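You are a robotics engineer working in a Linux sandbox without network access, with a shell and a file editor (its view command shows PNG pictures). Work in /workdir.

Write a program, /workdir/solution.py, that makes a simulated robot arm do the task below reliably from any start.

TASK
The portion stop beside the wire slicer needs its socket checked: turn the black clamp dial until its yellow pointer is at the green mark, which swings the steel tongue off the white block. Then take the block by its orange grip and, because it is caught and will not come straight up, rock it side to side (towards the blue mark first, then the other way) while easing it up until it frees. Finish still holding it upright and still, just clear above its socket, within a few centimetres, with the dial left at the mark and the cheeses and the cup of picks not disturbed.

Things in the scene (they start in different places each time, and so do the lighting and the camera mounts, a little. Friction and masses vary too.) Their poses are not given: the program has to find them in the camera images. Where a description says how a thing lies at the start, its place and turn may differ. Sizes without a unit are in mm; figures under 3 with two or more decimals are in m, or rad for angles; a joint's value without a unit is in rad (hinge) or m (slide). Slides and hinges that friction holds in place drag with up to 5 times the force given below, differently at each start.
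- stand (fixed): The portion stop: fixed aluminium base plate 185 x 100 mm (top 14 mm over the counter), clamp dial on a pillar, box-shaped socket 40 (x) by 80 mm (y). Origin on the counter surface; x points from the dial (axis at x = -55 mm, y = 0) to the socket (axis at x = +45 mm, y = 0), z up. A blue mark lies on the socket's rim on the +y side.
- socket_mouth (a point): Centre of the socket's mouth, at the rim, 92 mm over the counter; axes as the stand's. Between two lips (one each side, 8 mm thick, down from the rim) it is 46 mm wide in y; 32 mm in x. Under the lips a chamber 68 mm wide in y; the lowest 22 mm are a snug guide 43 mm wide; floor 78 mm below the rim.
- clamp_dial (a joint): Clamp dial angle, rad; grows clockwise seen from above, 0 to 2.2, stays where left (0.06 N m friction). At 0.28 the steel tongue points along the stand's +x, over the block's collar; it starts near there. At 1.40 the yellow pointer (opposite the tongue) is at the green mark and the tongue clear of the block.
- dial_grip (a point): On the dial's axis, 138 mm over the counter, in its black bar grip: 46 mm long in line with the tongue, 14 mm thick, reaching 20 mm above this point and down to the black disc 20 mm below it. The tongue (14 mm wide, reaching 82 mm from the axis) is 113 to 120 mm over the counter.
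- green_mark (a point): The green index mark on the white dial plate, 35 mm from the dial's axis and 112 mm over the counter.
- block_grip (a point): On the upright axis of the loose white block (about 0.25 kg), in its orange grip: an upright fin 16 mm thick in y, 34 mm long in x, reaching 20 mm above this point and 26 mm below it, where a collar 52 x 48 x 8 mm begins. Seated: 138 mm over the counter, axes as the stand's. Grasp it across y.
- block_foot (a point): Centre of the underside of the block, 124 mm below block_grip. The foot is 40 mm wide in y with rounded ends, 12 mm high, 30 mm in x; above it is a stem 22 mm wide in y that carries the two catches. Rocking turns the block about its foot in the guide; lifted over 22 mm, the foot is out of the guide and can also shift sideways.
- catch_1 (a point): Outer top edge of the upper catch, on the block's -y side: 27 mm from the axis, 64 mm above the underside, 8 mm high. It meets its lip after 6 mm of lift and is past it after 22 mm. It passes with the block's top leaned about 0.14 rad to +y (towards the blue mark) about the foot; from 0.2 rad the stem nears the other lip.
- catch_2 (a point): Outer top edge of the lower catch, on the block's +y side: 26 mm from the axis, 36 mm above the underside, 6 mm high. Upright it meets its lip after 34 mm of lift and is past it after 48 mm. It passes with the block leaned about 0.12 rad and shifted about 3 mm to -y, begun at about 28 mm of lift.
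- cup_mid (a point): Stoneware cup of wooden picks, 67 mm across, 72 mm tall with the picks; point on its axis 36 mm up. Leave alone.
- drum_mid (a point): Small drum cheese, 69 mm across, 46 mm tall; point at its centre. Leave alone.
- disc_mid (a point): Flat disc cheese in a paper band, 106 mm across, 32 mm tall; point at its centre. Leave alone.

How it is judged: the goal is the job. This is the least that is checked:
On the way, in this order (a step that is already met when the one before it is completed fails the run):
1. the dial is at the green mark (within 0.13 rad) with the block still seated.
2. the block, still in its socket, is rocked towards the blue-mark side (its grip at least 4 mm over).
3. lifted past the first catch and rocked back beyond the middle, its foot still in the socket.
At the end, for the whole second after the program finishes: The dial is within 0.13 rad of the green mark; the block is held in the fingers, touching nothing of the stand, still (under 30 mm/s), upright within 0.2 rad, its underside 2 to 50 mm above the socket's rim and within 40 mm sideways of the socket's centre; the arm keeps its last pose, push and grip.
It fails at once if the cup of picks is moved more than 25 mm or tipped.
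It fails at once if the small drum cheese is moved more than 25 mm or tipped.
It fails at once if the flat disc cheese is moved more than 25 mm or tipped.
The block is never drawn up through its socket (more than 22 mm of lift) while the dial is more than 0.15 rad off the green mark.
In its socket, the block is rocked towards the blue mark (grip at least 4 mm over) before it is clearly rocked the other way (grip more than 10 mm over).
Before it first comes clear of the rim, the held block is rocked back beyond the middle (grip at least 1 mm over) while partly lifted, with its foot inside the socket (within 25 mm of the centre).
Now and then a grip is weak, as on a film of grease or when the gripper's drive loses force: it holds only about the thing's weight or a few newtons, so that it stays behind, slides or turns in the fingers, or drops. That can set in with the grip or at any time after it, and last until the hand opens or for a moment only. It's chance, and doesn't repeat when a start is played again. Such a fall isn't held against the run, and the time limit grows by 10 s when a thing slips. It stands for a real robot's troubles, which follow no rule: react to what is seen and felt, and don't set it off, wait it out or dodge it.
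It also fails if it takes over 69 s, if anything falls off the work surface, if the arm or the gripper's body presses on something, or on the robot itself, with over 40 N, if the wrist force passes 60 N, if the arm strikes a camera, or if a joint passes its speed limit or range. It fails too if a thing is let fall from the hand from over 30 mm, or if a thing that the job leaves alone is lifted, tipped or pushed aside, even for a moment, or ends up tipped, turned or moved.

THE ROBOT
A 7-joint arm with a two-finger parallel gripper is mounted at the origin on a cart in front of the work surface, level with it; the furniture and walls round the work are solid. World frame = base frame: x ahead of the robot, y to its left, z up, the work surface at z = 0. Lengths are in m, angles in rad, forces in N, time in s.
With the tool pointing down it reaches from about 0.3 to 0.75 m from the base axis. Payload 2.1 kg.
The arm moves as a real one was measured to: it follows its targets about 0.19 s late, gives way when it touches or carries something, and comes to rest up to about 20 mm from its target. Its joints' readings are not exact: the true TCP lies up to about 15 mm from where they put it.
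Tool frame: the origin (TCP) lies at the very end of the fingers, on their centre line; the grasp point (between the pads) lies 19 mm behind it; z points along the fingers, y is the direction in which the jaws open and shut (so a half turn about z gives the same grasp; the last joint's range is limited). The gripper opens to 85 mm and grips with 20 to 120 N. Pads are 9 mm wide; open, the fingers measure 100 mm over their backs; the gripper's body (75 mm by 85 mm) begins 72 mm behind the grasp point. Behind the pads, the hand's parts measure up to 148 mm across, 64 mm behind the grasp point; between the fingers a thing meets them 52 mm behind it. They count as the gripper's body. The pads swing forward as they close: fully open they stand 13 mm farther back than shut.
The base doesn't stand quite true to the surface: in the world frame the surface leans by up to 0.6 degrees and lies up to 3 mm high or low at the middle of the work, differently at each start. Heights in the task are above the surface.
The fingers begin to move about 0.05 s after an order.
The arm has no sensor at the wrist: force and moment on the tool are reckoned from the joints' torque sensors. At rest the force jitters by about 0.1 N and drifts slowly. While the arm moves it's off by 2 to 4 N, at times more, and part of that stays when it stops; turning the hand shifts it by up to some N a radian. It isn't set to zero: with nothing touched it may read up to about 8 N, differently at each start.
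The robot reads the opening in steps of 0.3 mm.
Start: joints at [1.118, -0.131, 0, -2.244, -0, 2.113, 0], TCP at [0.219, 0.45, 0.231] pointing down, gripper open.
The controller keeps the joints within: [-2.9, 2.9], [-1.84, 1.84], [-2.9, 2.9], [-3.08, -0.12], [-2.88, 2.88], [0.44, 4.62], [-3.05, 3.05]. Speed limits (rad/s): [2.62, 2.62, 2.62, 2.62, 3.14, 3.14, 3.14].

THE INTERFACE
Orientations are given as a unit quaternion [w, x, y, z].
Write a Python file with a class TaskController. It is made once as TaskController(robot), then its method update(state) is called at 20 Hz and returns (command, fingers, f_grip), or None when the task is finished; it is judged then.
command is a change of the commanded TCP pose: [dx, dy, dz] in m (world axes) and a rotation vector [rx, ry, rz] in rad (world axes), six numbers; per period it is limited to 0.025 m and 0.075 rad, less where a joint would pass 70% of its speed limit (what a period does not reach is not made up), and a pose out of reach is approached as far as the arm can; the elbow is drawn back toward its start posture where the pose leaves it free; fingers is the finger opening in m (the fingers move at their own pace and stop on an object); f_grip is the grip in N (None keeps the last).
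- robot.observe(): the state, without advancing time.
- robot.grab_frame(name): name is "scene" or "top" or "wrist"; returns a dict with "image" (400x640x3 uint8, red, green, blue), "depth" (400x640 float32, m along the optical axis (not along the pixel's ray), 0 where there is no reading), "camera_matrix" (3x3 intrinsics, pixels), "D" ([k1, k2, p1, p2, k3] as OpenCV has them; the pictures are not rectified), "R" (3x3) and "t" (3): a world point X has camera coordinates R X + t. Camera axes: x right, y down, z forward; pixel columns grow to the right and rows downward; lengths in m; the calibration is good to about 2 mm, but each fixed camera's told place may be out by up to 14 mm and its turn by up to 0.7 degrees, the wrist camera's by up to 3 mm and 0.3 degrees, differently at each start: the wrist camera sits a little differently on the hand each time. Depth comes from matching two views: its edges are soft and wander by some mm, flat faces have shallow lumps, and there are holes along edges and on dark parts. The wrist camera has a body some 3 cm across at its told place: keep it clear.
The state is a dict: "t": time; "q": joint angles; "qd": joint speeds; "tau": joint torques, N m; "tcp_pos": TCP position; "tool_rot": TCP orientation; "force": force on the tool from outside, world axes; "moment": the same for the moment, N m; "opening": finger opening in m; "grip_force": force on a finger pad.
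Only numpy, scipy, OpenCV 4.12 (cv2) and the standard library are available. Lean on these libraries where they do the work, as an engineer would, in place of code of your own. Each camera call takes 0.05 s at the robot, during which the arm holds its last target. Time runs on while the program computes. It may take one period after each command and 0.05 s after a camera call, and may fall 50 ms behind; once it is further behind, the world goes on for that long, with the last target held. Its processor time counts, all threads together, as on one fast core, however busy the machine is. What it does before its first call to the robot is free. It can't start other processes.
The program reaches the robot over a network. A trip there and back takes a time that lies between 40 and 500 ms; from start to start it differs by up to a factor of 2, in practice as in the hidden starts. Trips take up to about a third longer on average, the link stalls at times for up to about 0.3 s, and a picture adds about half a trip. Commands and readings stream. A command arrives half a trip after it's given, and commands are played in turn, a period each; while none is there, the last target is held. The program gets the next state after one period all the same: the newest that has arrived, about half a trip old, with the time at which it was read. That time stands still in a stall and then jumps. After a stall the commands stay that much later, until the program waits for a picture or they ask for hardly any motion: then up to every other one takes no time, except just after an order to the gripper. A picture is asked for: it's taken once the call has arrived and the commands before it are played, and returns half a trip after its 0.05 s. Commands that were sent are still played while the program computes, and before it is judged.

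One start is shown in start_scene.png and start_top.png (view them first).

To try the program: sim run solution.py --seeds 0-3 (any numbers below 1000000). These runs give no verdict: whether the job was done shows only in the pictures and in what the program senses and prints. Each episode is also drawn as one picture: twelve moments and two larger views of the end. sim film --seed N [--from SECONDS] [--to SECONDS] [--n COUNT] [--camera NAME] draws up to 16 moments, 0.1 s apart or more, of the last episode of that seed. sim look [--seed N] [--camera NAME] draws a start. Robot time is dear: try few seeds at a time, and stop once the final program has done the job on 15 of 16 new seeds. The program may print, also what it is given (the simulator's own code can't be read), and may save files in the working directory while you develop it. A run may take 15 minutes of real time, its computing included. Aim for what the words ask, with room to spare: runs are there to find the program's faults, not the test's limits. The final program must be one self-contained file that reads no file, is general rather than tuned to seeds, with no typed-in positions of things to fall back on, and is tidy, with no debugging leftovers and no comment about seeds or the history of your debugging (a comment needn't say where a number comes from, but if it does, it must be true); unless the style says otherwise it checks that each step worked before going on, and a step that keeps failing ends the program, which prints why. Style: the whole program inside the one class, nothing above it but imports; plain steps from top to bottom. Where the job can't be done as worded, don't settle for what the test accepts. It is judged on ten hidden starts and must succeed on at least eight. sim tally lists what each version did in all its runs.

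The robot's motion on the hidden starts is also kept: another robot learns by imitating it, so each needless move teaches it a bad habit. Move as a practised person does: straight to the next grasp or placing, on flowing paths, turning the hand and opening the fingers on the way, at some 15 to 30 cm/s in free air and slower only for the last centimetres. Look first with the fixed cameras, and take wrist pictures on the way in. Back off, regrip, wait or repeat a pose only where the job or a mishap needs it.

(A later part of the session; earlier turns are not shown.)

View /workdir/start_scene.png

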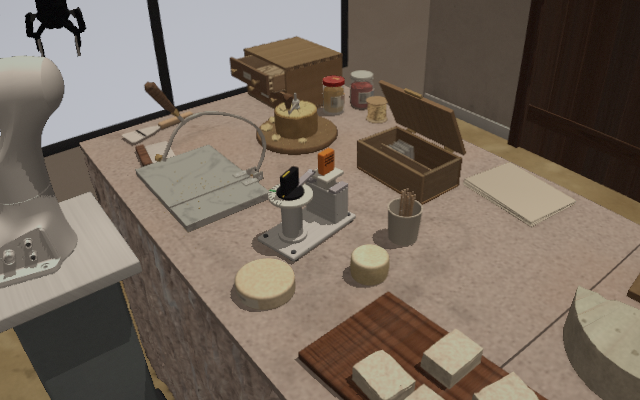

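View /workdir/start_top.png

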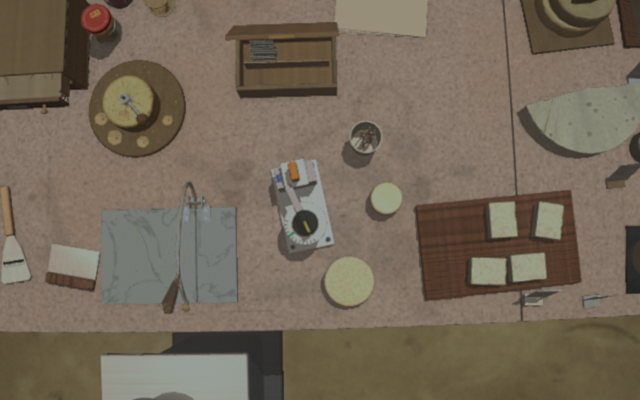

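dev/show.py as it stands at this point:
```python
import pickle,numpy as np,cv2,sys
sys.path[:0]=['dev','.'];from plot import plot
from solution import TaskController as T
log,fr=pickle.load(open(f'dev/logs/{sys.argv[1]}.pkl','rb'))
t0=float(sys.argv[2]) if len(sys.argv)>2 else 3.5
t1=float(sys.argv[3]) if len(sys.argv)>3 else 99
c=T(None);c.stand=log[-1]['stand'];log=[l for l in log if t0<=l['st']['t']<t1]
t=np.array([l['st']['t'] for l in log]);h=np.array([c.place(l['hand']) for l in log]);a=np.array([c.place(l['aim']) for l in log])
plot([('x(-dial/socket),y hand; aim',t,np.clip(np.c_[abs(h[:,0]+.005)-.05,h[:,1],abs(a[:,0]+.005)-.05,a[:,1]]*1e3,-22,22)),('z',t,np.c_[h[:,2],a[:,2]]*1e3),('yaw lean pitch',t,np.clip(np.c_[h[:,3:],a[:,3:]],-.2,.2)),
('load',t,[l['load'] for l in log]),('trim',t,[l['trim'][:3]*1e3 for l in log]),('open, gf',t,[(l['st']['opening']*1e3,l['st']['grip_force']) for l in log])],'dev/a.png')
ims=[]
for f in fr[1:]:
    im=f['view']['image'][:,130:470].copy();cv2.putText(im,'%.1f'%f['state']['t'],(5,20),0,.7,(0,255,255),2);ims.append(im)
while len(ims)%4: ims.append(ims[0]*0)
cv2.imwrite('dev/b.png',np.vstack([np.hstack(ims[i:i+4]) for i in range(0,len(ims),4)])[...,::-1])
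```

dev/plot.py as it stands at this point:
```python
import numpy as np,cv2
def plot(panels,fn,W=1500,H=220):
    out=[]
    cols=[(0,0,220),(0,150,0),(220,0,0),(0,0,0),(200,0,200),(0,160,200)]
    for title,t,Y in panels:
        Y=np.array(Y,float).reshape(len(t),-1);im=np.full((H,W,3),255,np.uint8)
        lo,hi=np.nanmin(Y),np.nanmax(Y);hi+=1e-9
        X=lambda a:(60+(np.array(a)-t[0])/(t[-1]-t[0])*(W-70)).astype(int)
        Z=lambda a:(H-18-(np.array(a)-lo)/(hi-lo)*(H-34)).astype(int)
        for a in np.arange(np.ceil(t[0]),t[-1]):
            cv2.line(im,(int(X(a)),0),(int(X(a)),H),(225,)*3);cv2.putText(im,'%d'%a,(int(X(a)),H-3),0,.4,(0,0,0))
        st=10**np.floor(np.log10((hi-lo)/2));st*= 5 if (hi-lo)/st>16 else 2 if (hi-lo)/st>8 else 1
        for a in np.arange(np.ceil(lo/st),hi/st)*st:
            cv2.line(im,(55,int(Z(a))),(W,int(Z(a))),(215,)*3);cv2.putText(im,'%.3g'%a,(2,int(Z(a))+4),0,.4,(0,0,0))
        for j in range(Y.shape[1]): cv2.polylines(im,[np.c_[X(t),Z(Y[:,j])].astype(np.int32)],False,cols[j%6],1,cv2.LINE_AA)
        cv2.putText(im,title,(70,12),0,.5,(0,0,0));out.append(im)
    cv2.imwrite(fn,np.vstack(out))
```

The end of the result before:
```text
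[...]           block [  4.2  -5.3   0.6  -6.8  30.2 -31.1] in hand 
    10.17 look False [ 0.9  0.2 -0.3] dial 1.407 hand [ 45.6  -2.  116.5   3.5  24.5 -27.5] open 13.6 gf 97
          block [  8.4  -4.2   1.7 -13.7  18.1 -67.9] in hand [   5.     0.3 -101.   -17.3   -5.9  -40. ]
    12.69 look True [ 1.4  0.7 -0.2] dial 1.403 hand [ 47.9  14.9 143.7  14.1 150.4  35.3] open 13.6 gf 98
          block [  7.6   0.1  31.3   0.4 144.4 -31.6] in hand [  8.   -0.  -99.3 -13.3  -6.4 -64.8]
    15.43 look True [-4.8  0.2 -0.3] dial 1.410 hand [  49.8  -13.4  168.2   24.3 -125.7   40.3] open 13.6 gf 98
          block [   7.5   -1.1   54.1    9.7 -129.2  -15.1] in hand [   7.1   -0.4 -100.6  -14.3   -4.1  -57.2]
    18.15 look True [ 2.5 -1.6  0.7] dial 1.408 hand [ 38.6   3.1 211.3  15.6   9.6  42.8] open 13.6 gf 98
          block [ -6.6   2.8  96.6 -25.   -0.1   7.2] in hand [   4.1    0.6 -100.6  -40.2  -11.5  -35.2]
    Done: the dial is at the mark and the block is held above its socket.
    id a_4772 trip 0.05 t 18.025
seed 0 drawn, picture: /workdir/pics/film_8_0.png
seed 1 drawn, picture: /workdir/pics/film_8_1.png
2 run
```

```bash
cd /workdir; python3 dev/show.py a_4772; cp dev/a.png dev/c.png; cp dev/b.png dev/d.png; python3 dev/show.py a_4316; python3 -c "
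import cv2,numpy as np
cv2.imwrite('dev/b.png',np.vstack([cv2.imread('dev/b.png'),cv2.imread('dev/d.png')]))"
```

View /workdir/dev/a.png

View /workdir/dev/b.png

View /workdir/dev/c.png

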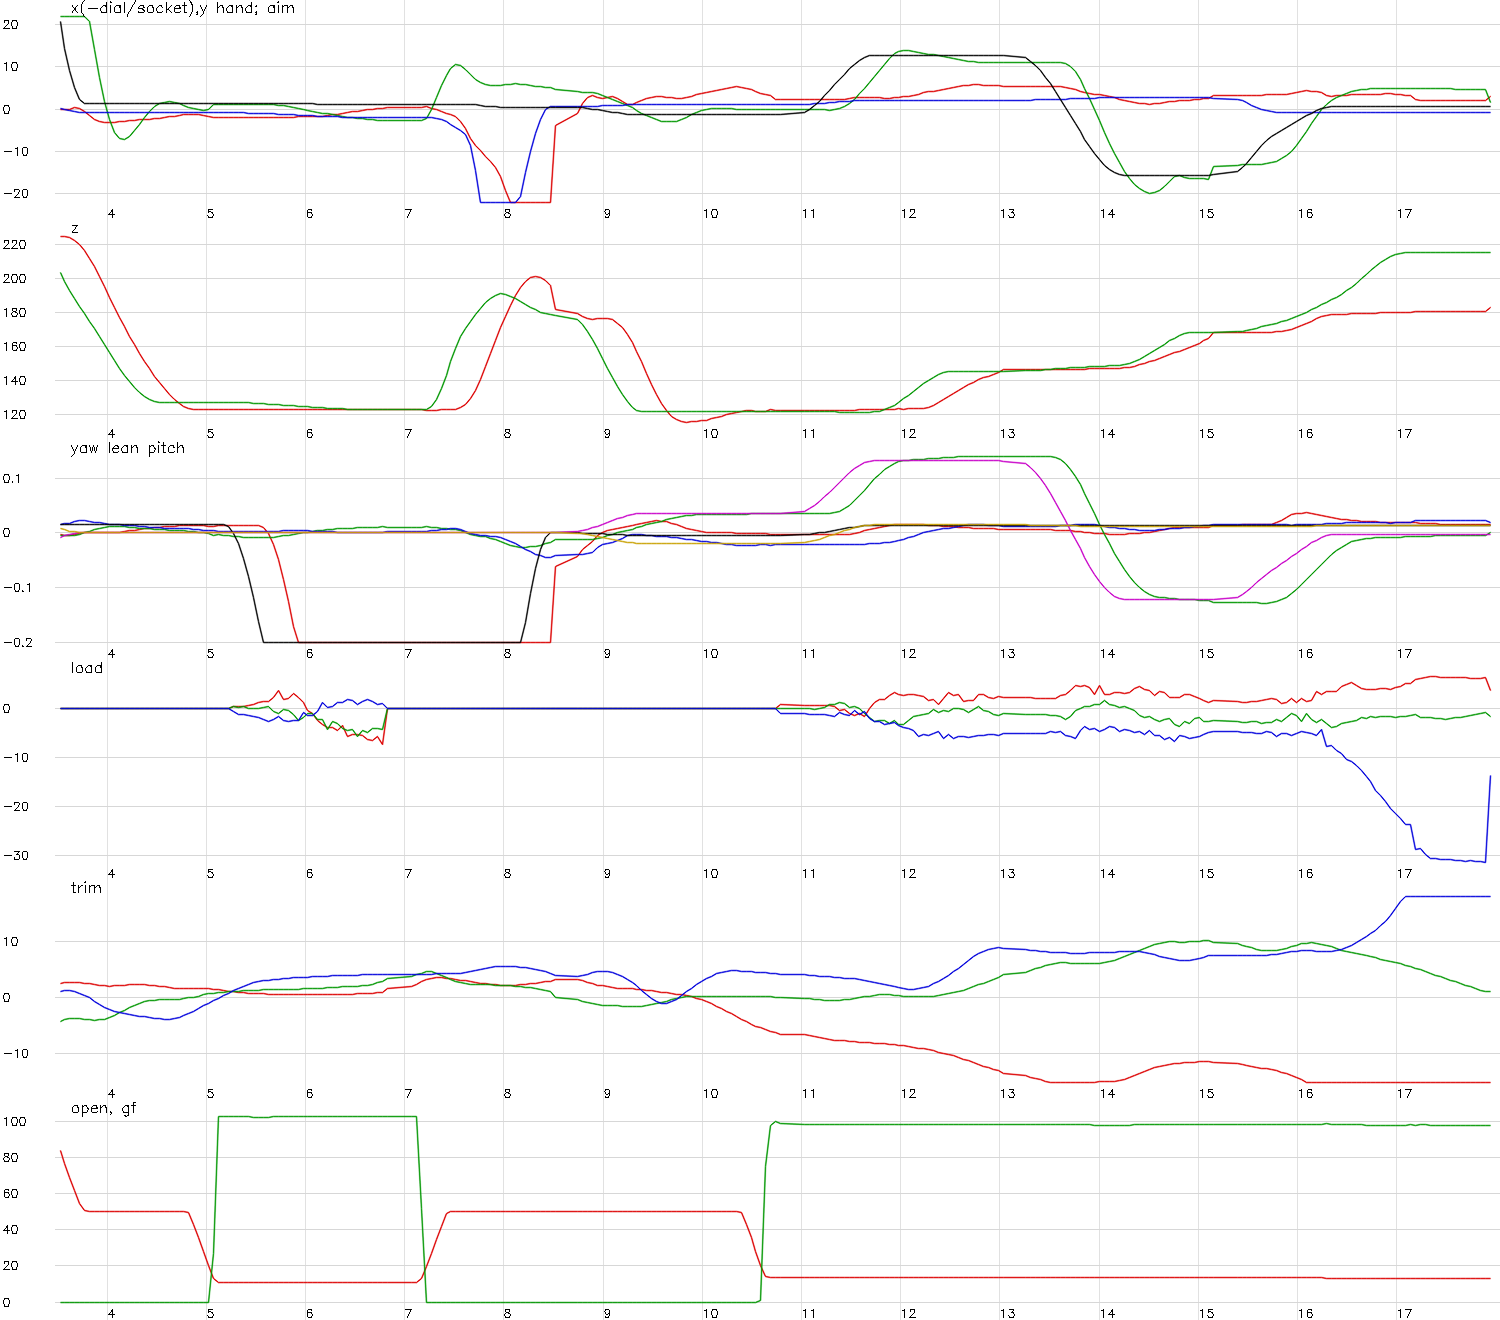

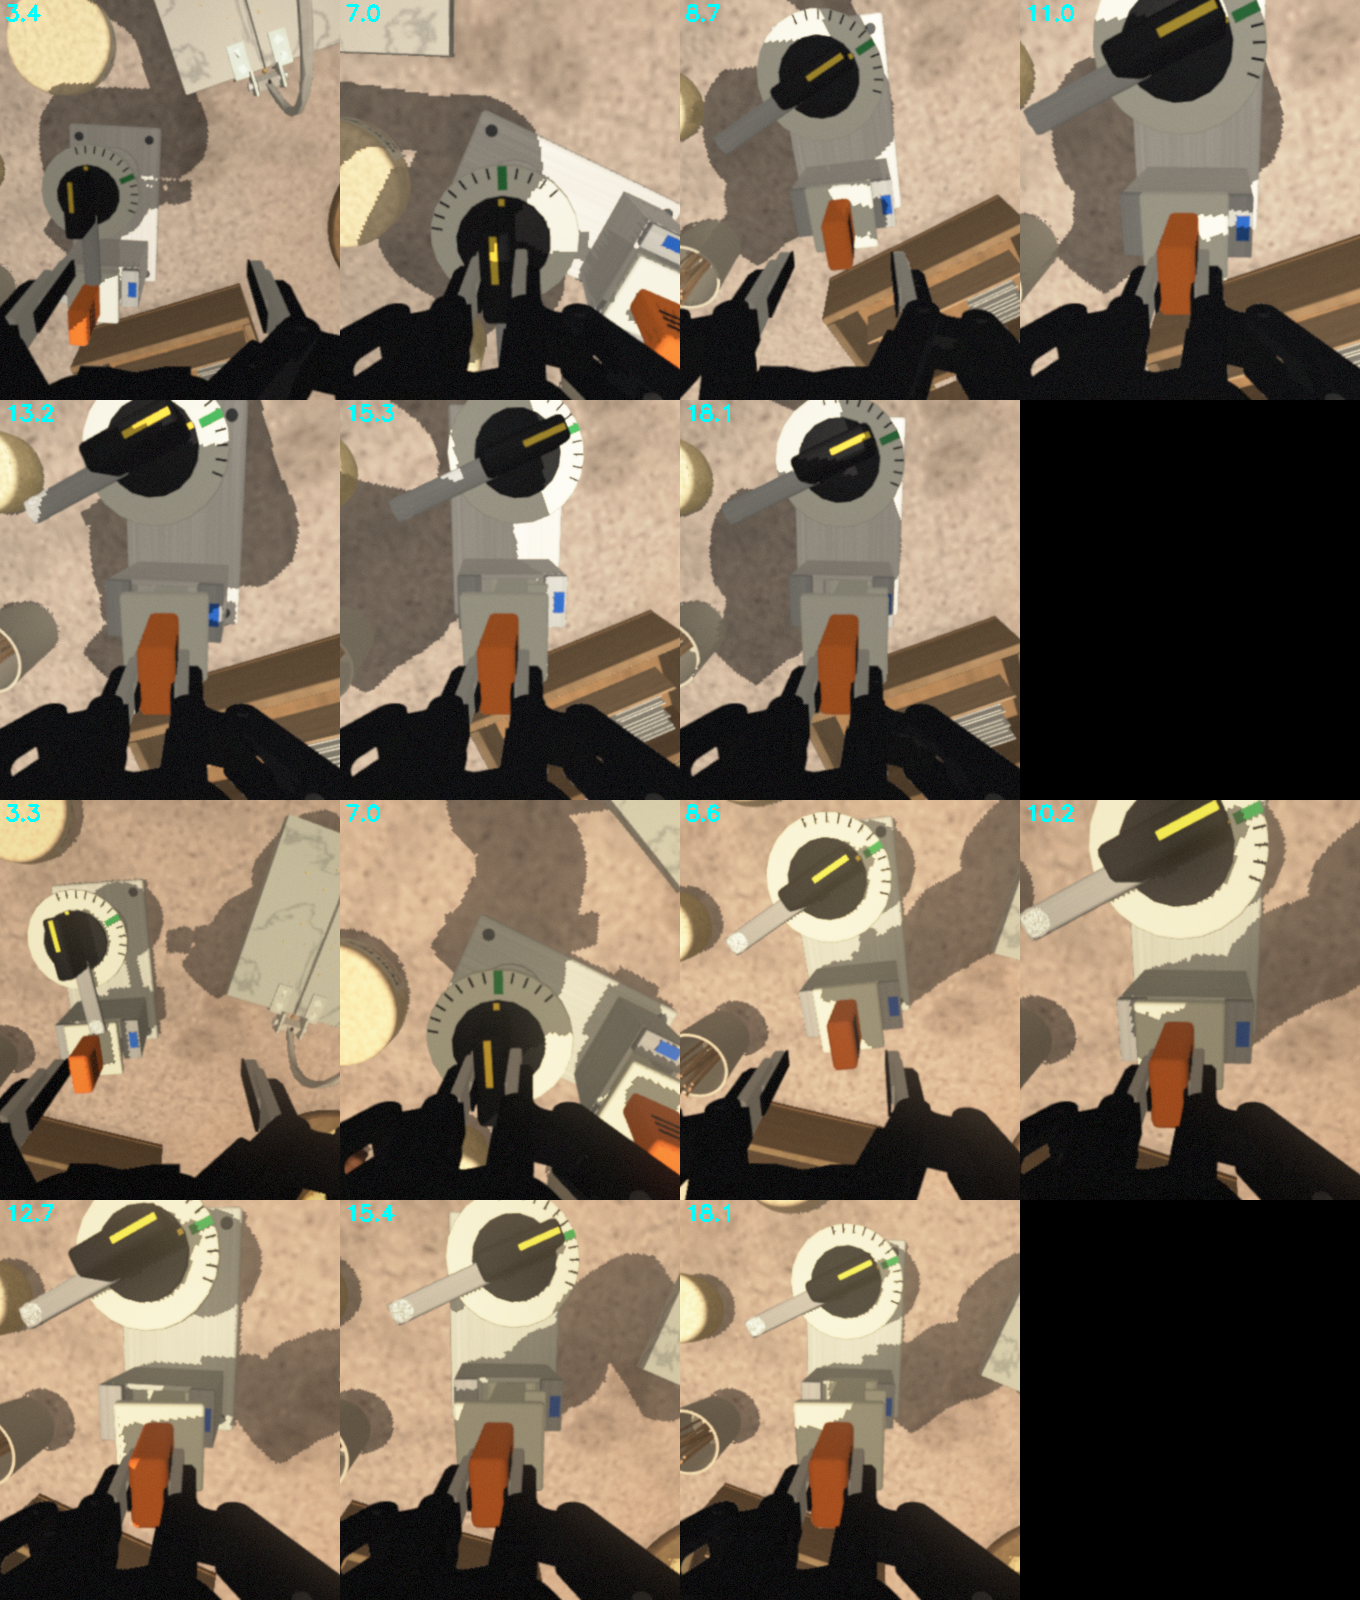

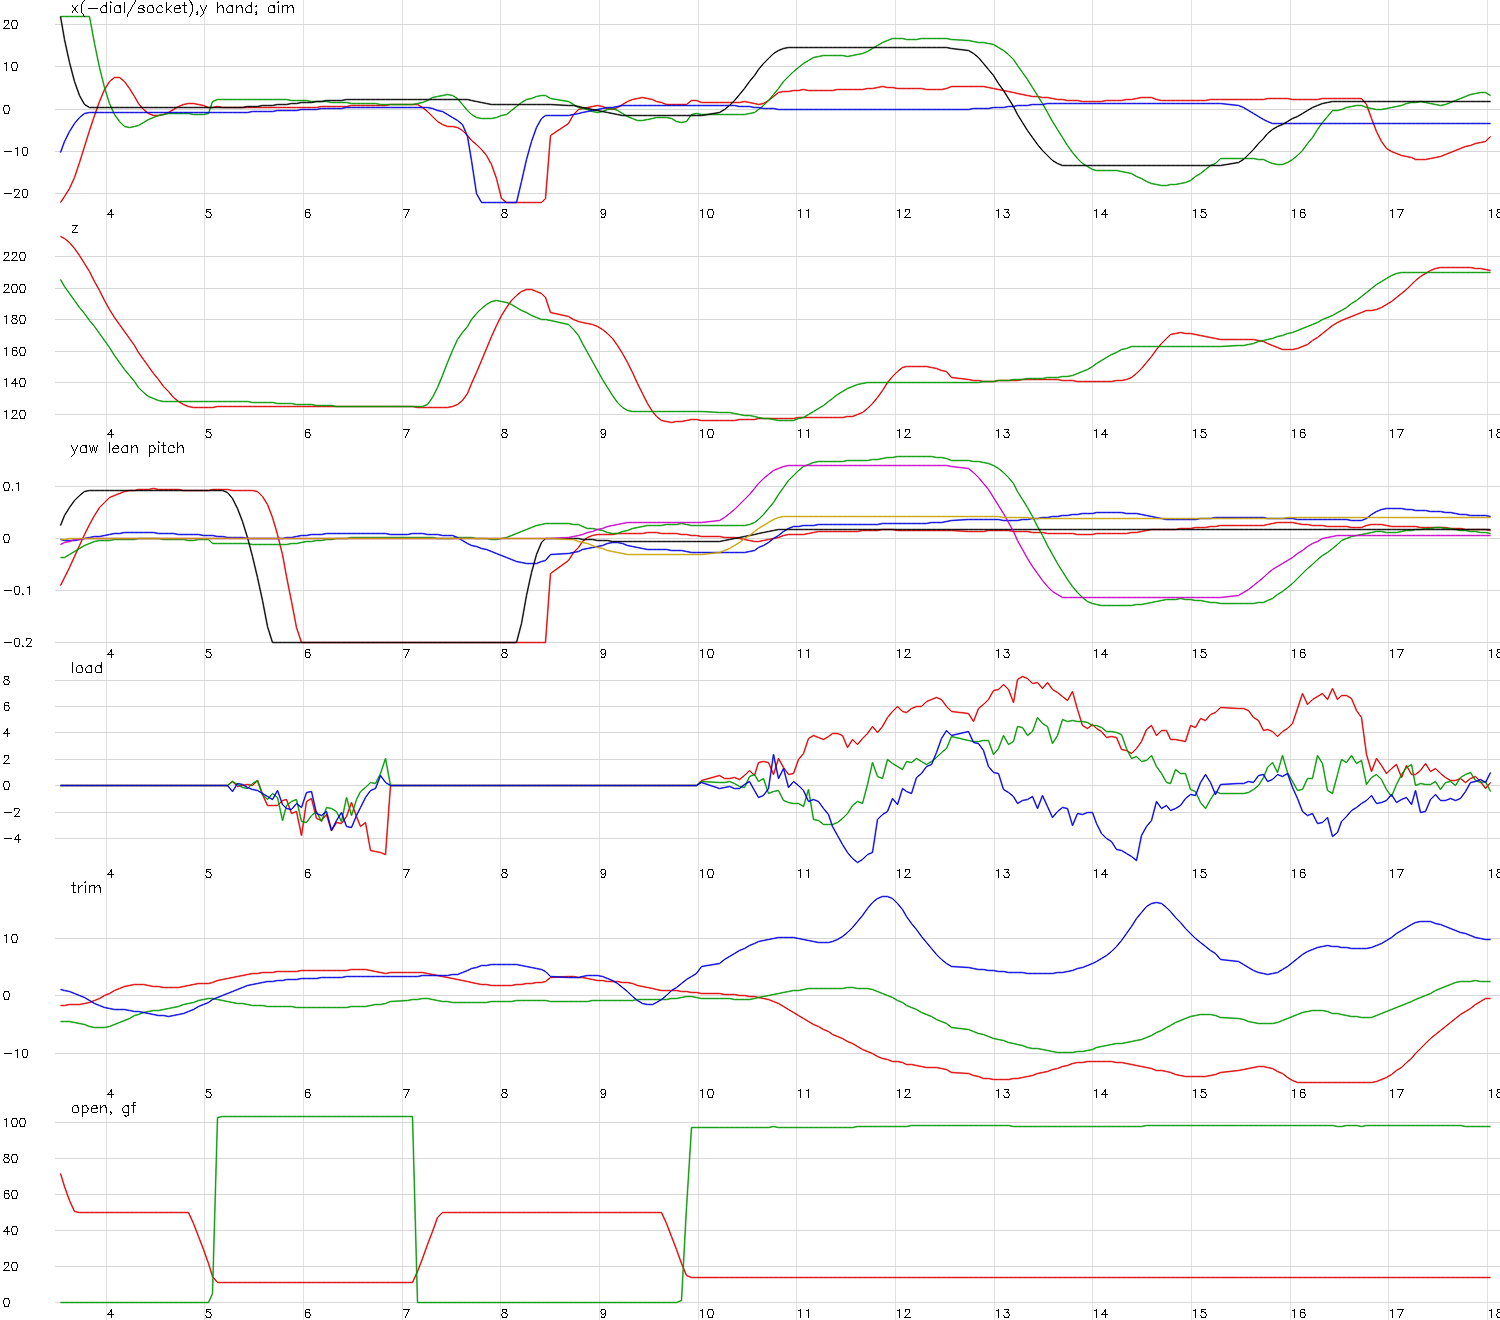

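```bash
cd /workdir; cat > dev/arm.py <<'E'
import numpy as np
from scipy.spatial.transform import Rotation as Rot
DH=[(0,.333,0),(0,0,-1),(0,.316,1),(.0825,0,1),(-.0825,.384,-1),(0,0,1),(.088,0,1)]
def frames(q):
    T=np.eye(4);o=[]
    for (a,d,s),t in zip(DH,q):
        c=1-abs(s);ct,st=np.cos(t),np.sin(t)
        T=T@np.array([[ct,-st,0,a],[st*c,ct*c,-s,-s*d],[st*s,ct*s,c,c*d],[0,0,0,1]]);o.append(T)
    return np.array(o)
def jac(q,p):
    F=frames(q);z=F[:,:3,2];return np.c_[np.cross(z,p-F[:,:3,3]),z].T
E
cat > dev/id.py <<'E'
import pickle,numpy as np,sys
sys.path.insert(0,'dev');from arm import *;from plot import plot
np.set_printoptions(precision=4,suppress=True,linewidth=170)
pan=[]
for k in (0,1):
    log,fr=pickle.load(open(f'dev/ex1_{k}.pkl','rb'))
    for i in (0,300):
        s=log[i][0];T=frames(s['q'])[-1];print(T[:3,:3].T@(s['tcp_pos']-T[:3,3]),(Rot.from_matrix(T[:3,:3]).inv()*Rot.from_quat(s['tool_rot'],scalar_first=True)).as_rotvec())
    log=log[230:]
    t=np.array([l[0]['t'] for l in log]);q=np.array([l[0]['q'] for l in log]);tau=[]
    for i,l in enumerate(log):
        s=l[0];c=log[max(i-3+k,0)];J=jac(s['q'],s['tcp_pos'])
        e=np.r_[c[1]-s['tcp_pos'],(Rot.from_quat(c[2])*Rot.from_quat(s['tool_rot'],scalar_first=True).inv()).as_rotvec()]
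        tau.append(np.array([40,30,50,25,35,25,10])*(np.linalg.pinv(J)@e)+J.T@(e*[400,400,400,15,15,15]))
    tau=np.array(tau);print(q[0])
    pan+=[('q1-4',t,q[:,:4]-q[0,:4]),('tau1-4',t,np.clip(tau[:,:4],-4,4)),('q5-7',t,q[:,4:]-q[0,4:]),('tau5-7',t,np.clip(tau[:,4:],-2.5,2.5))]
plot(pan,'dev/a.png',H=190)
E
python3 dev/id.py; which gcc g++ cc
```

View /workdir/dev/a.png

```text
[-0.     -0.      0.2984] [ 0. -0. -0.]
[-0.     -0.      0.2984] [0. 0. 0.]
[-0.4519  0.4053  0.0185 -1.6393 -0.0036  2.0627 -0.0592]
[-0.     -0.      0.2984] [ 0. -0. -0.]
[ 0.     -0.      0.2984] [0. 0. 0.]
[-0.4676  0.1055  0.022  -2.0673 -0.0122  2.1876 -0.7939]
which: no gcc in (/usr/local/sbin:/usr/local/bin:/usr/sbin:/usr/bin:/sbin:/bin)
which: no g++ in (/usr/local/sbin:/usr/local/bin:/usr/sbin:/usr/bin:/sbin:/bin)
which: no cc in (/usr/local/sbin:/usr/local/bin:/usr/sbin:/usr/bin:/sbin:/bin)
```

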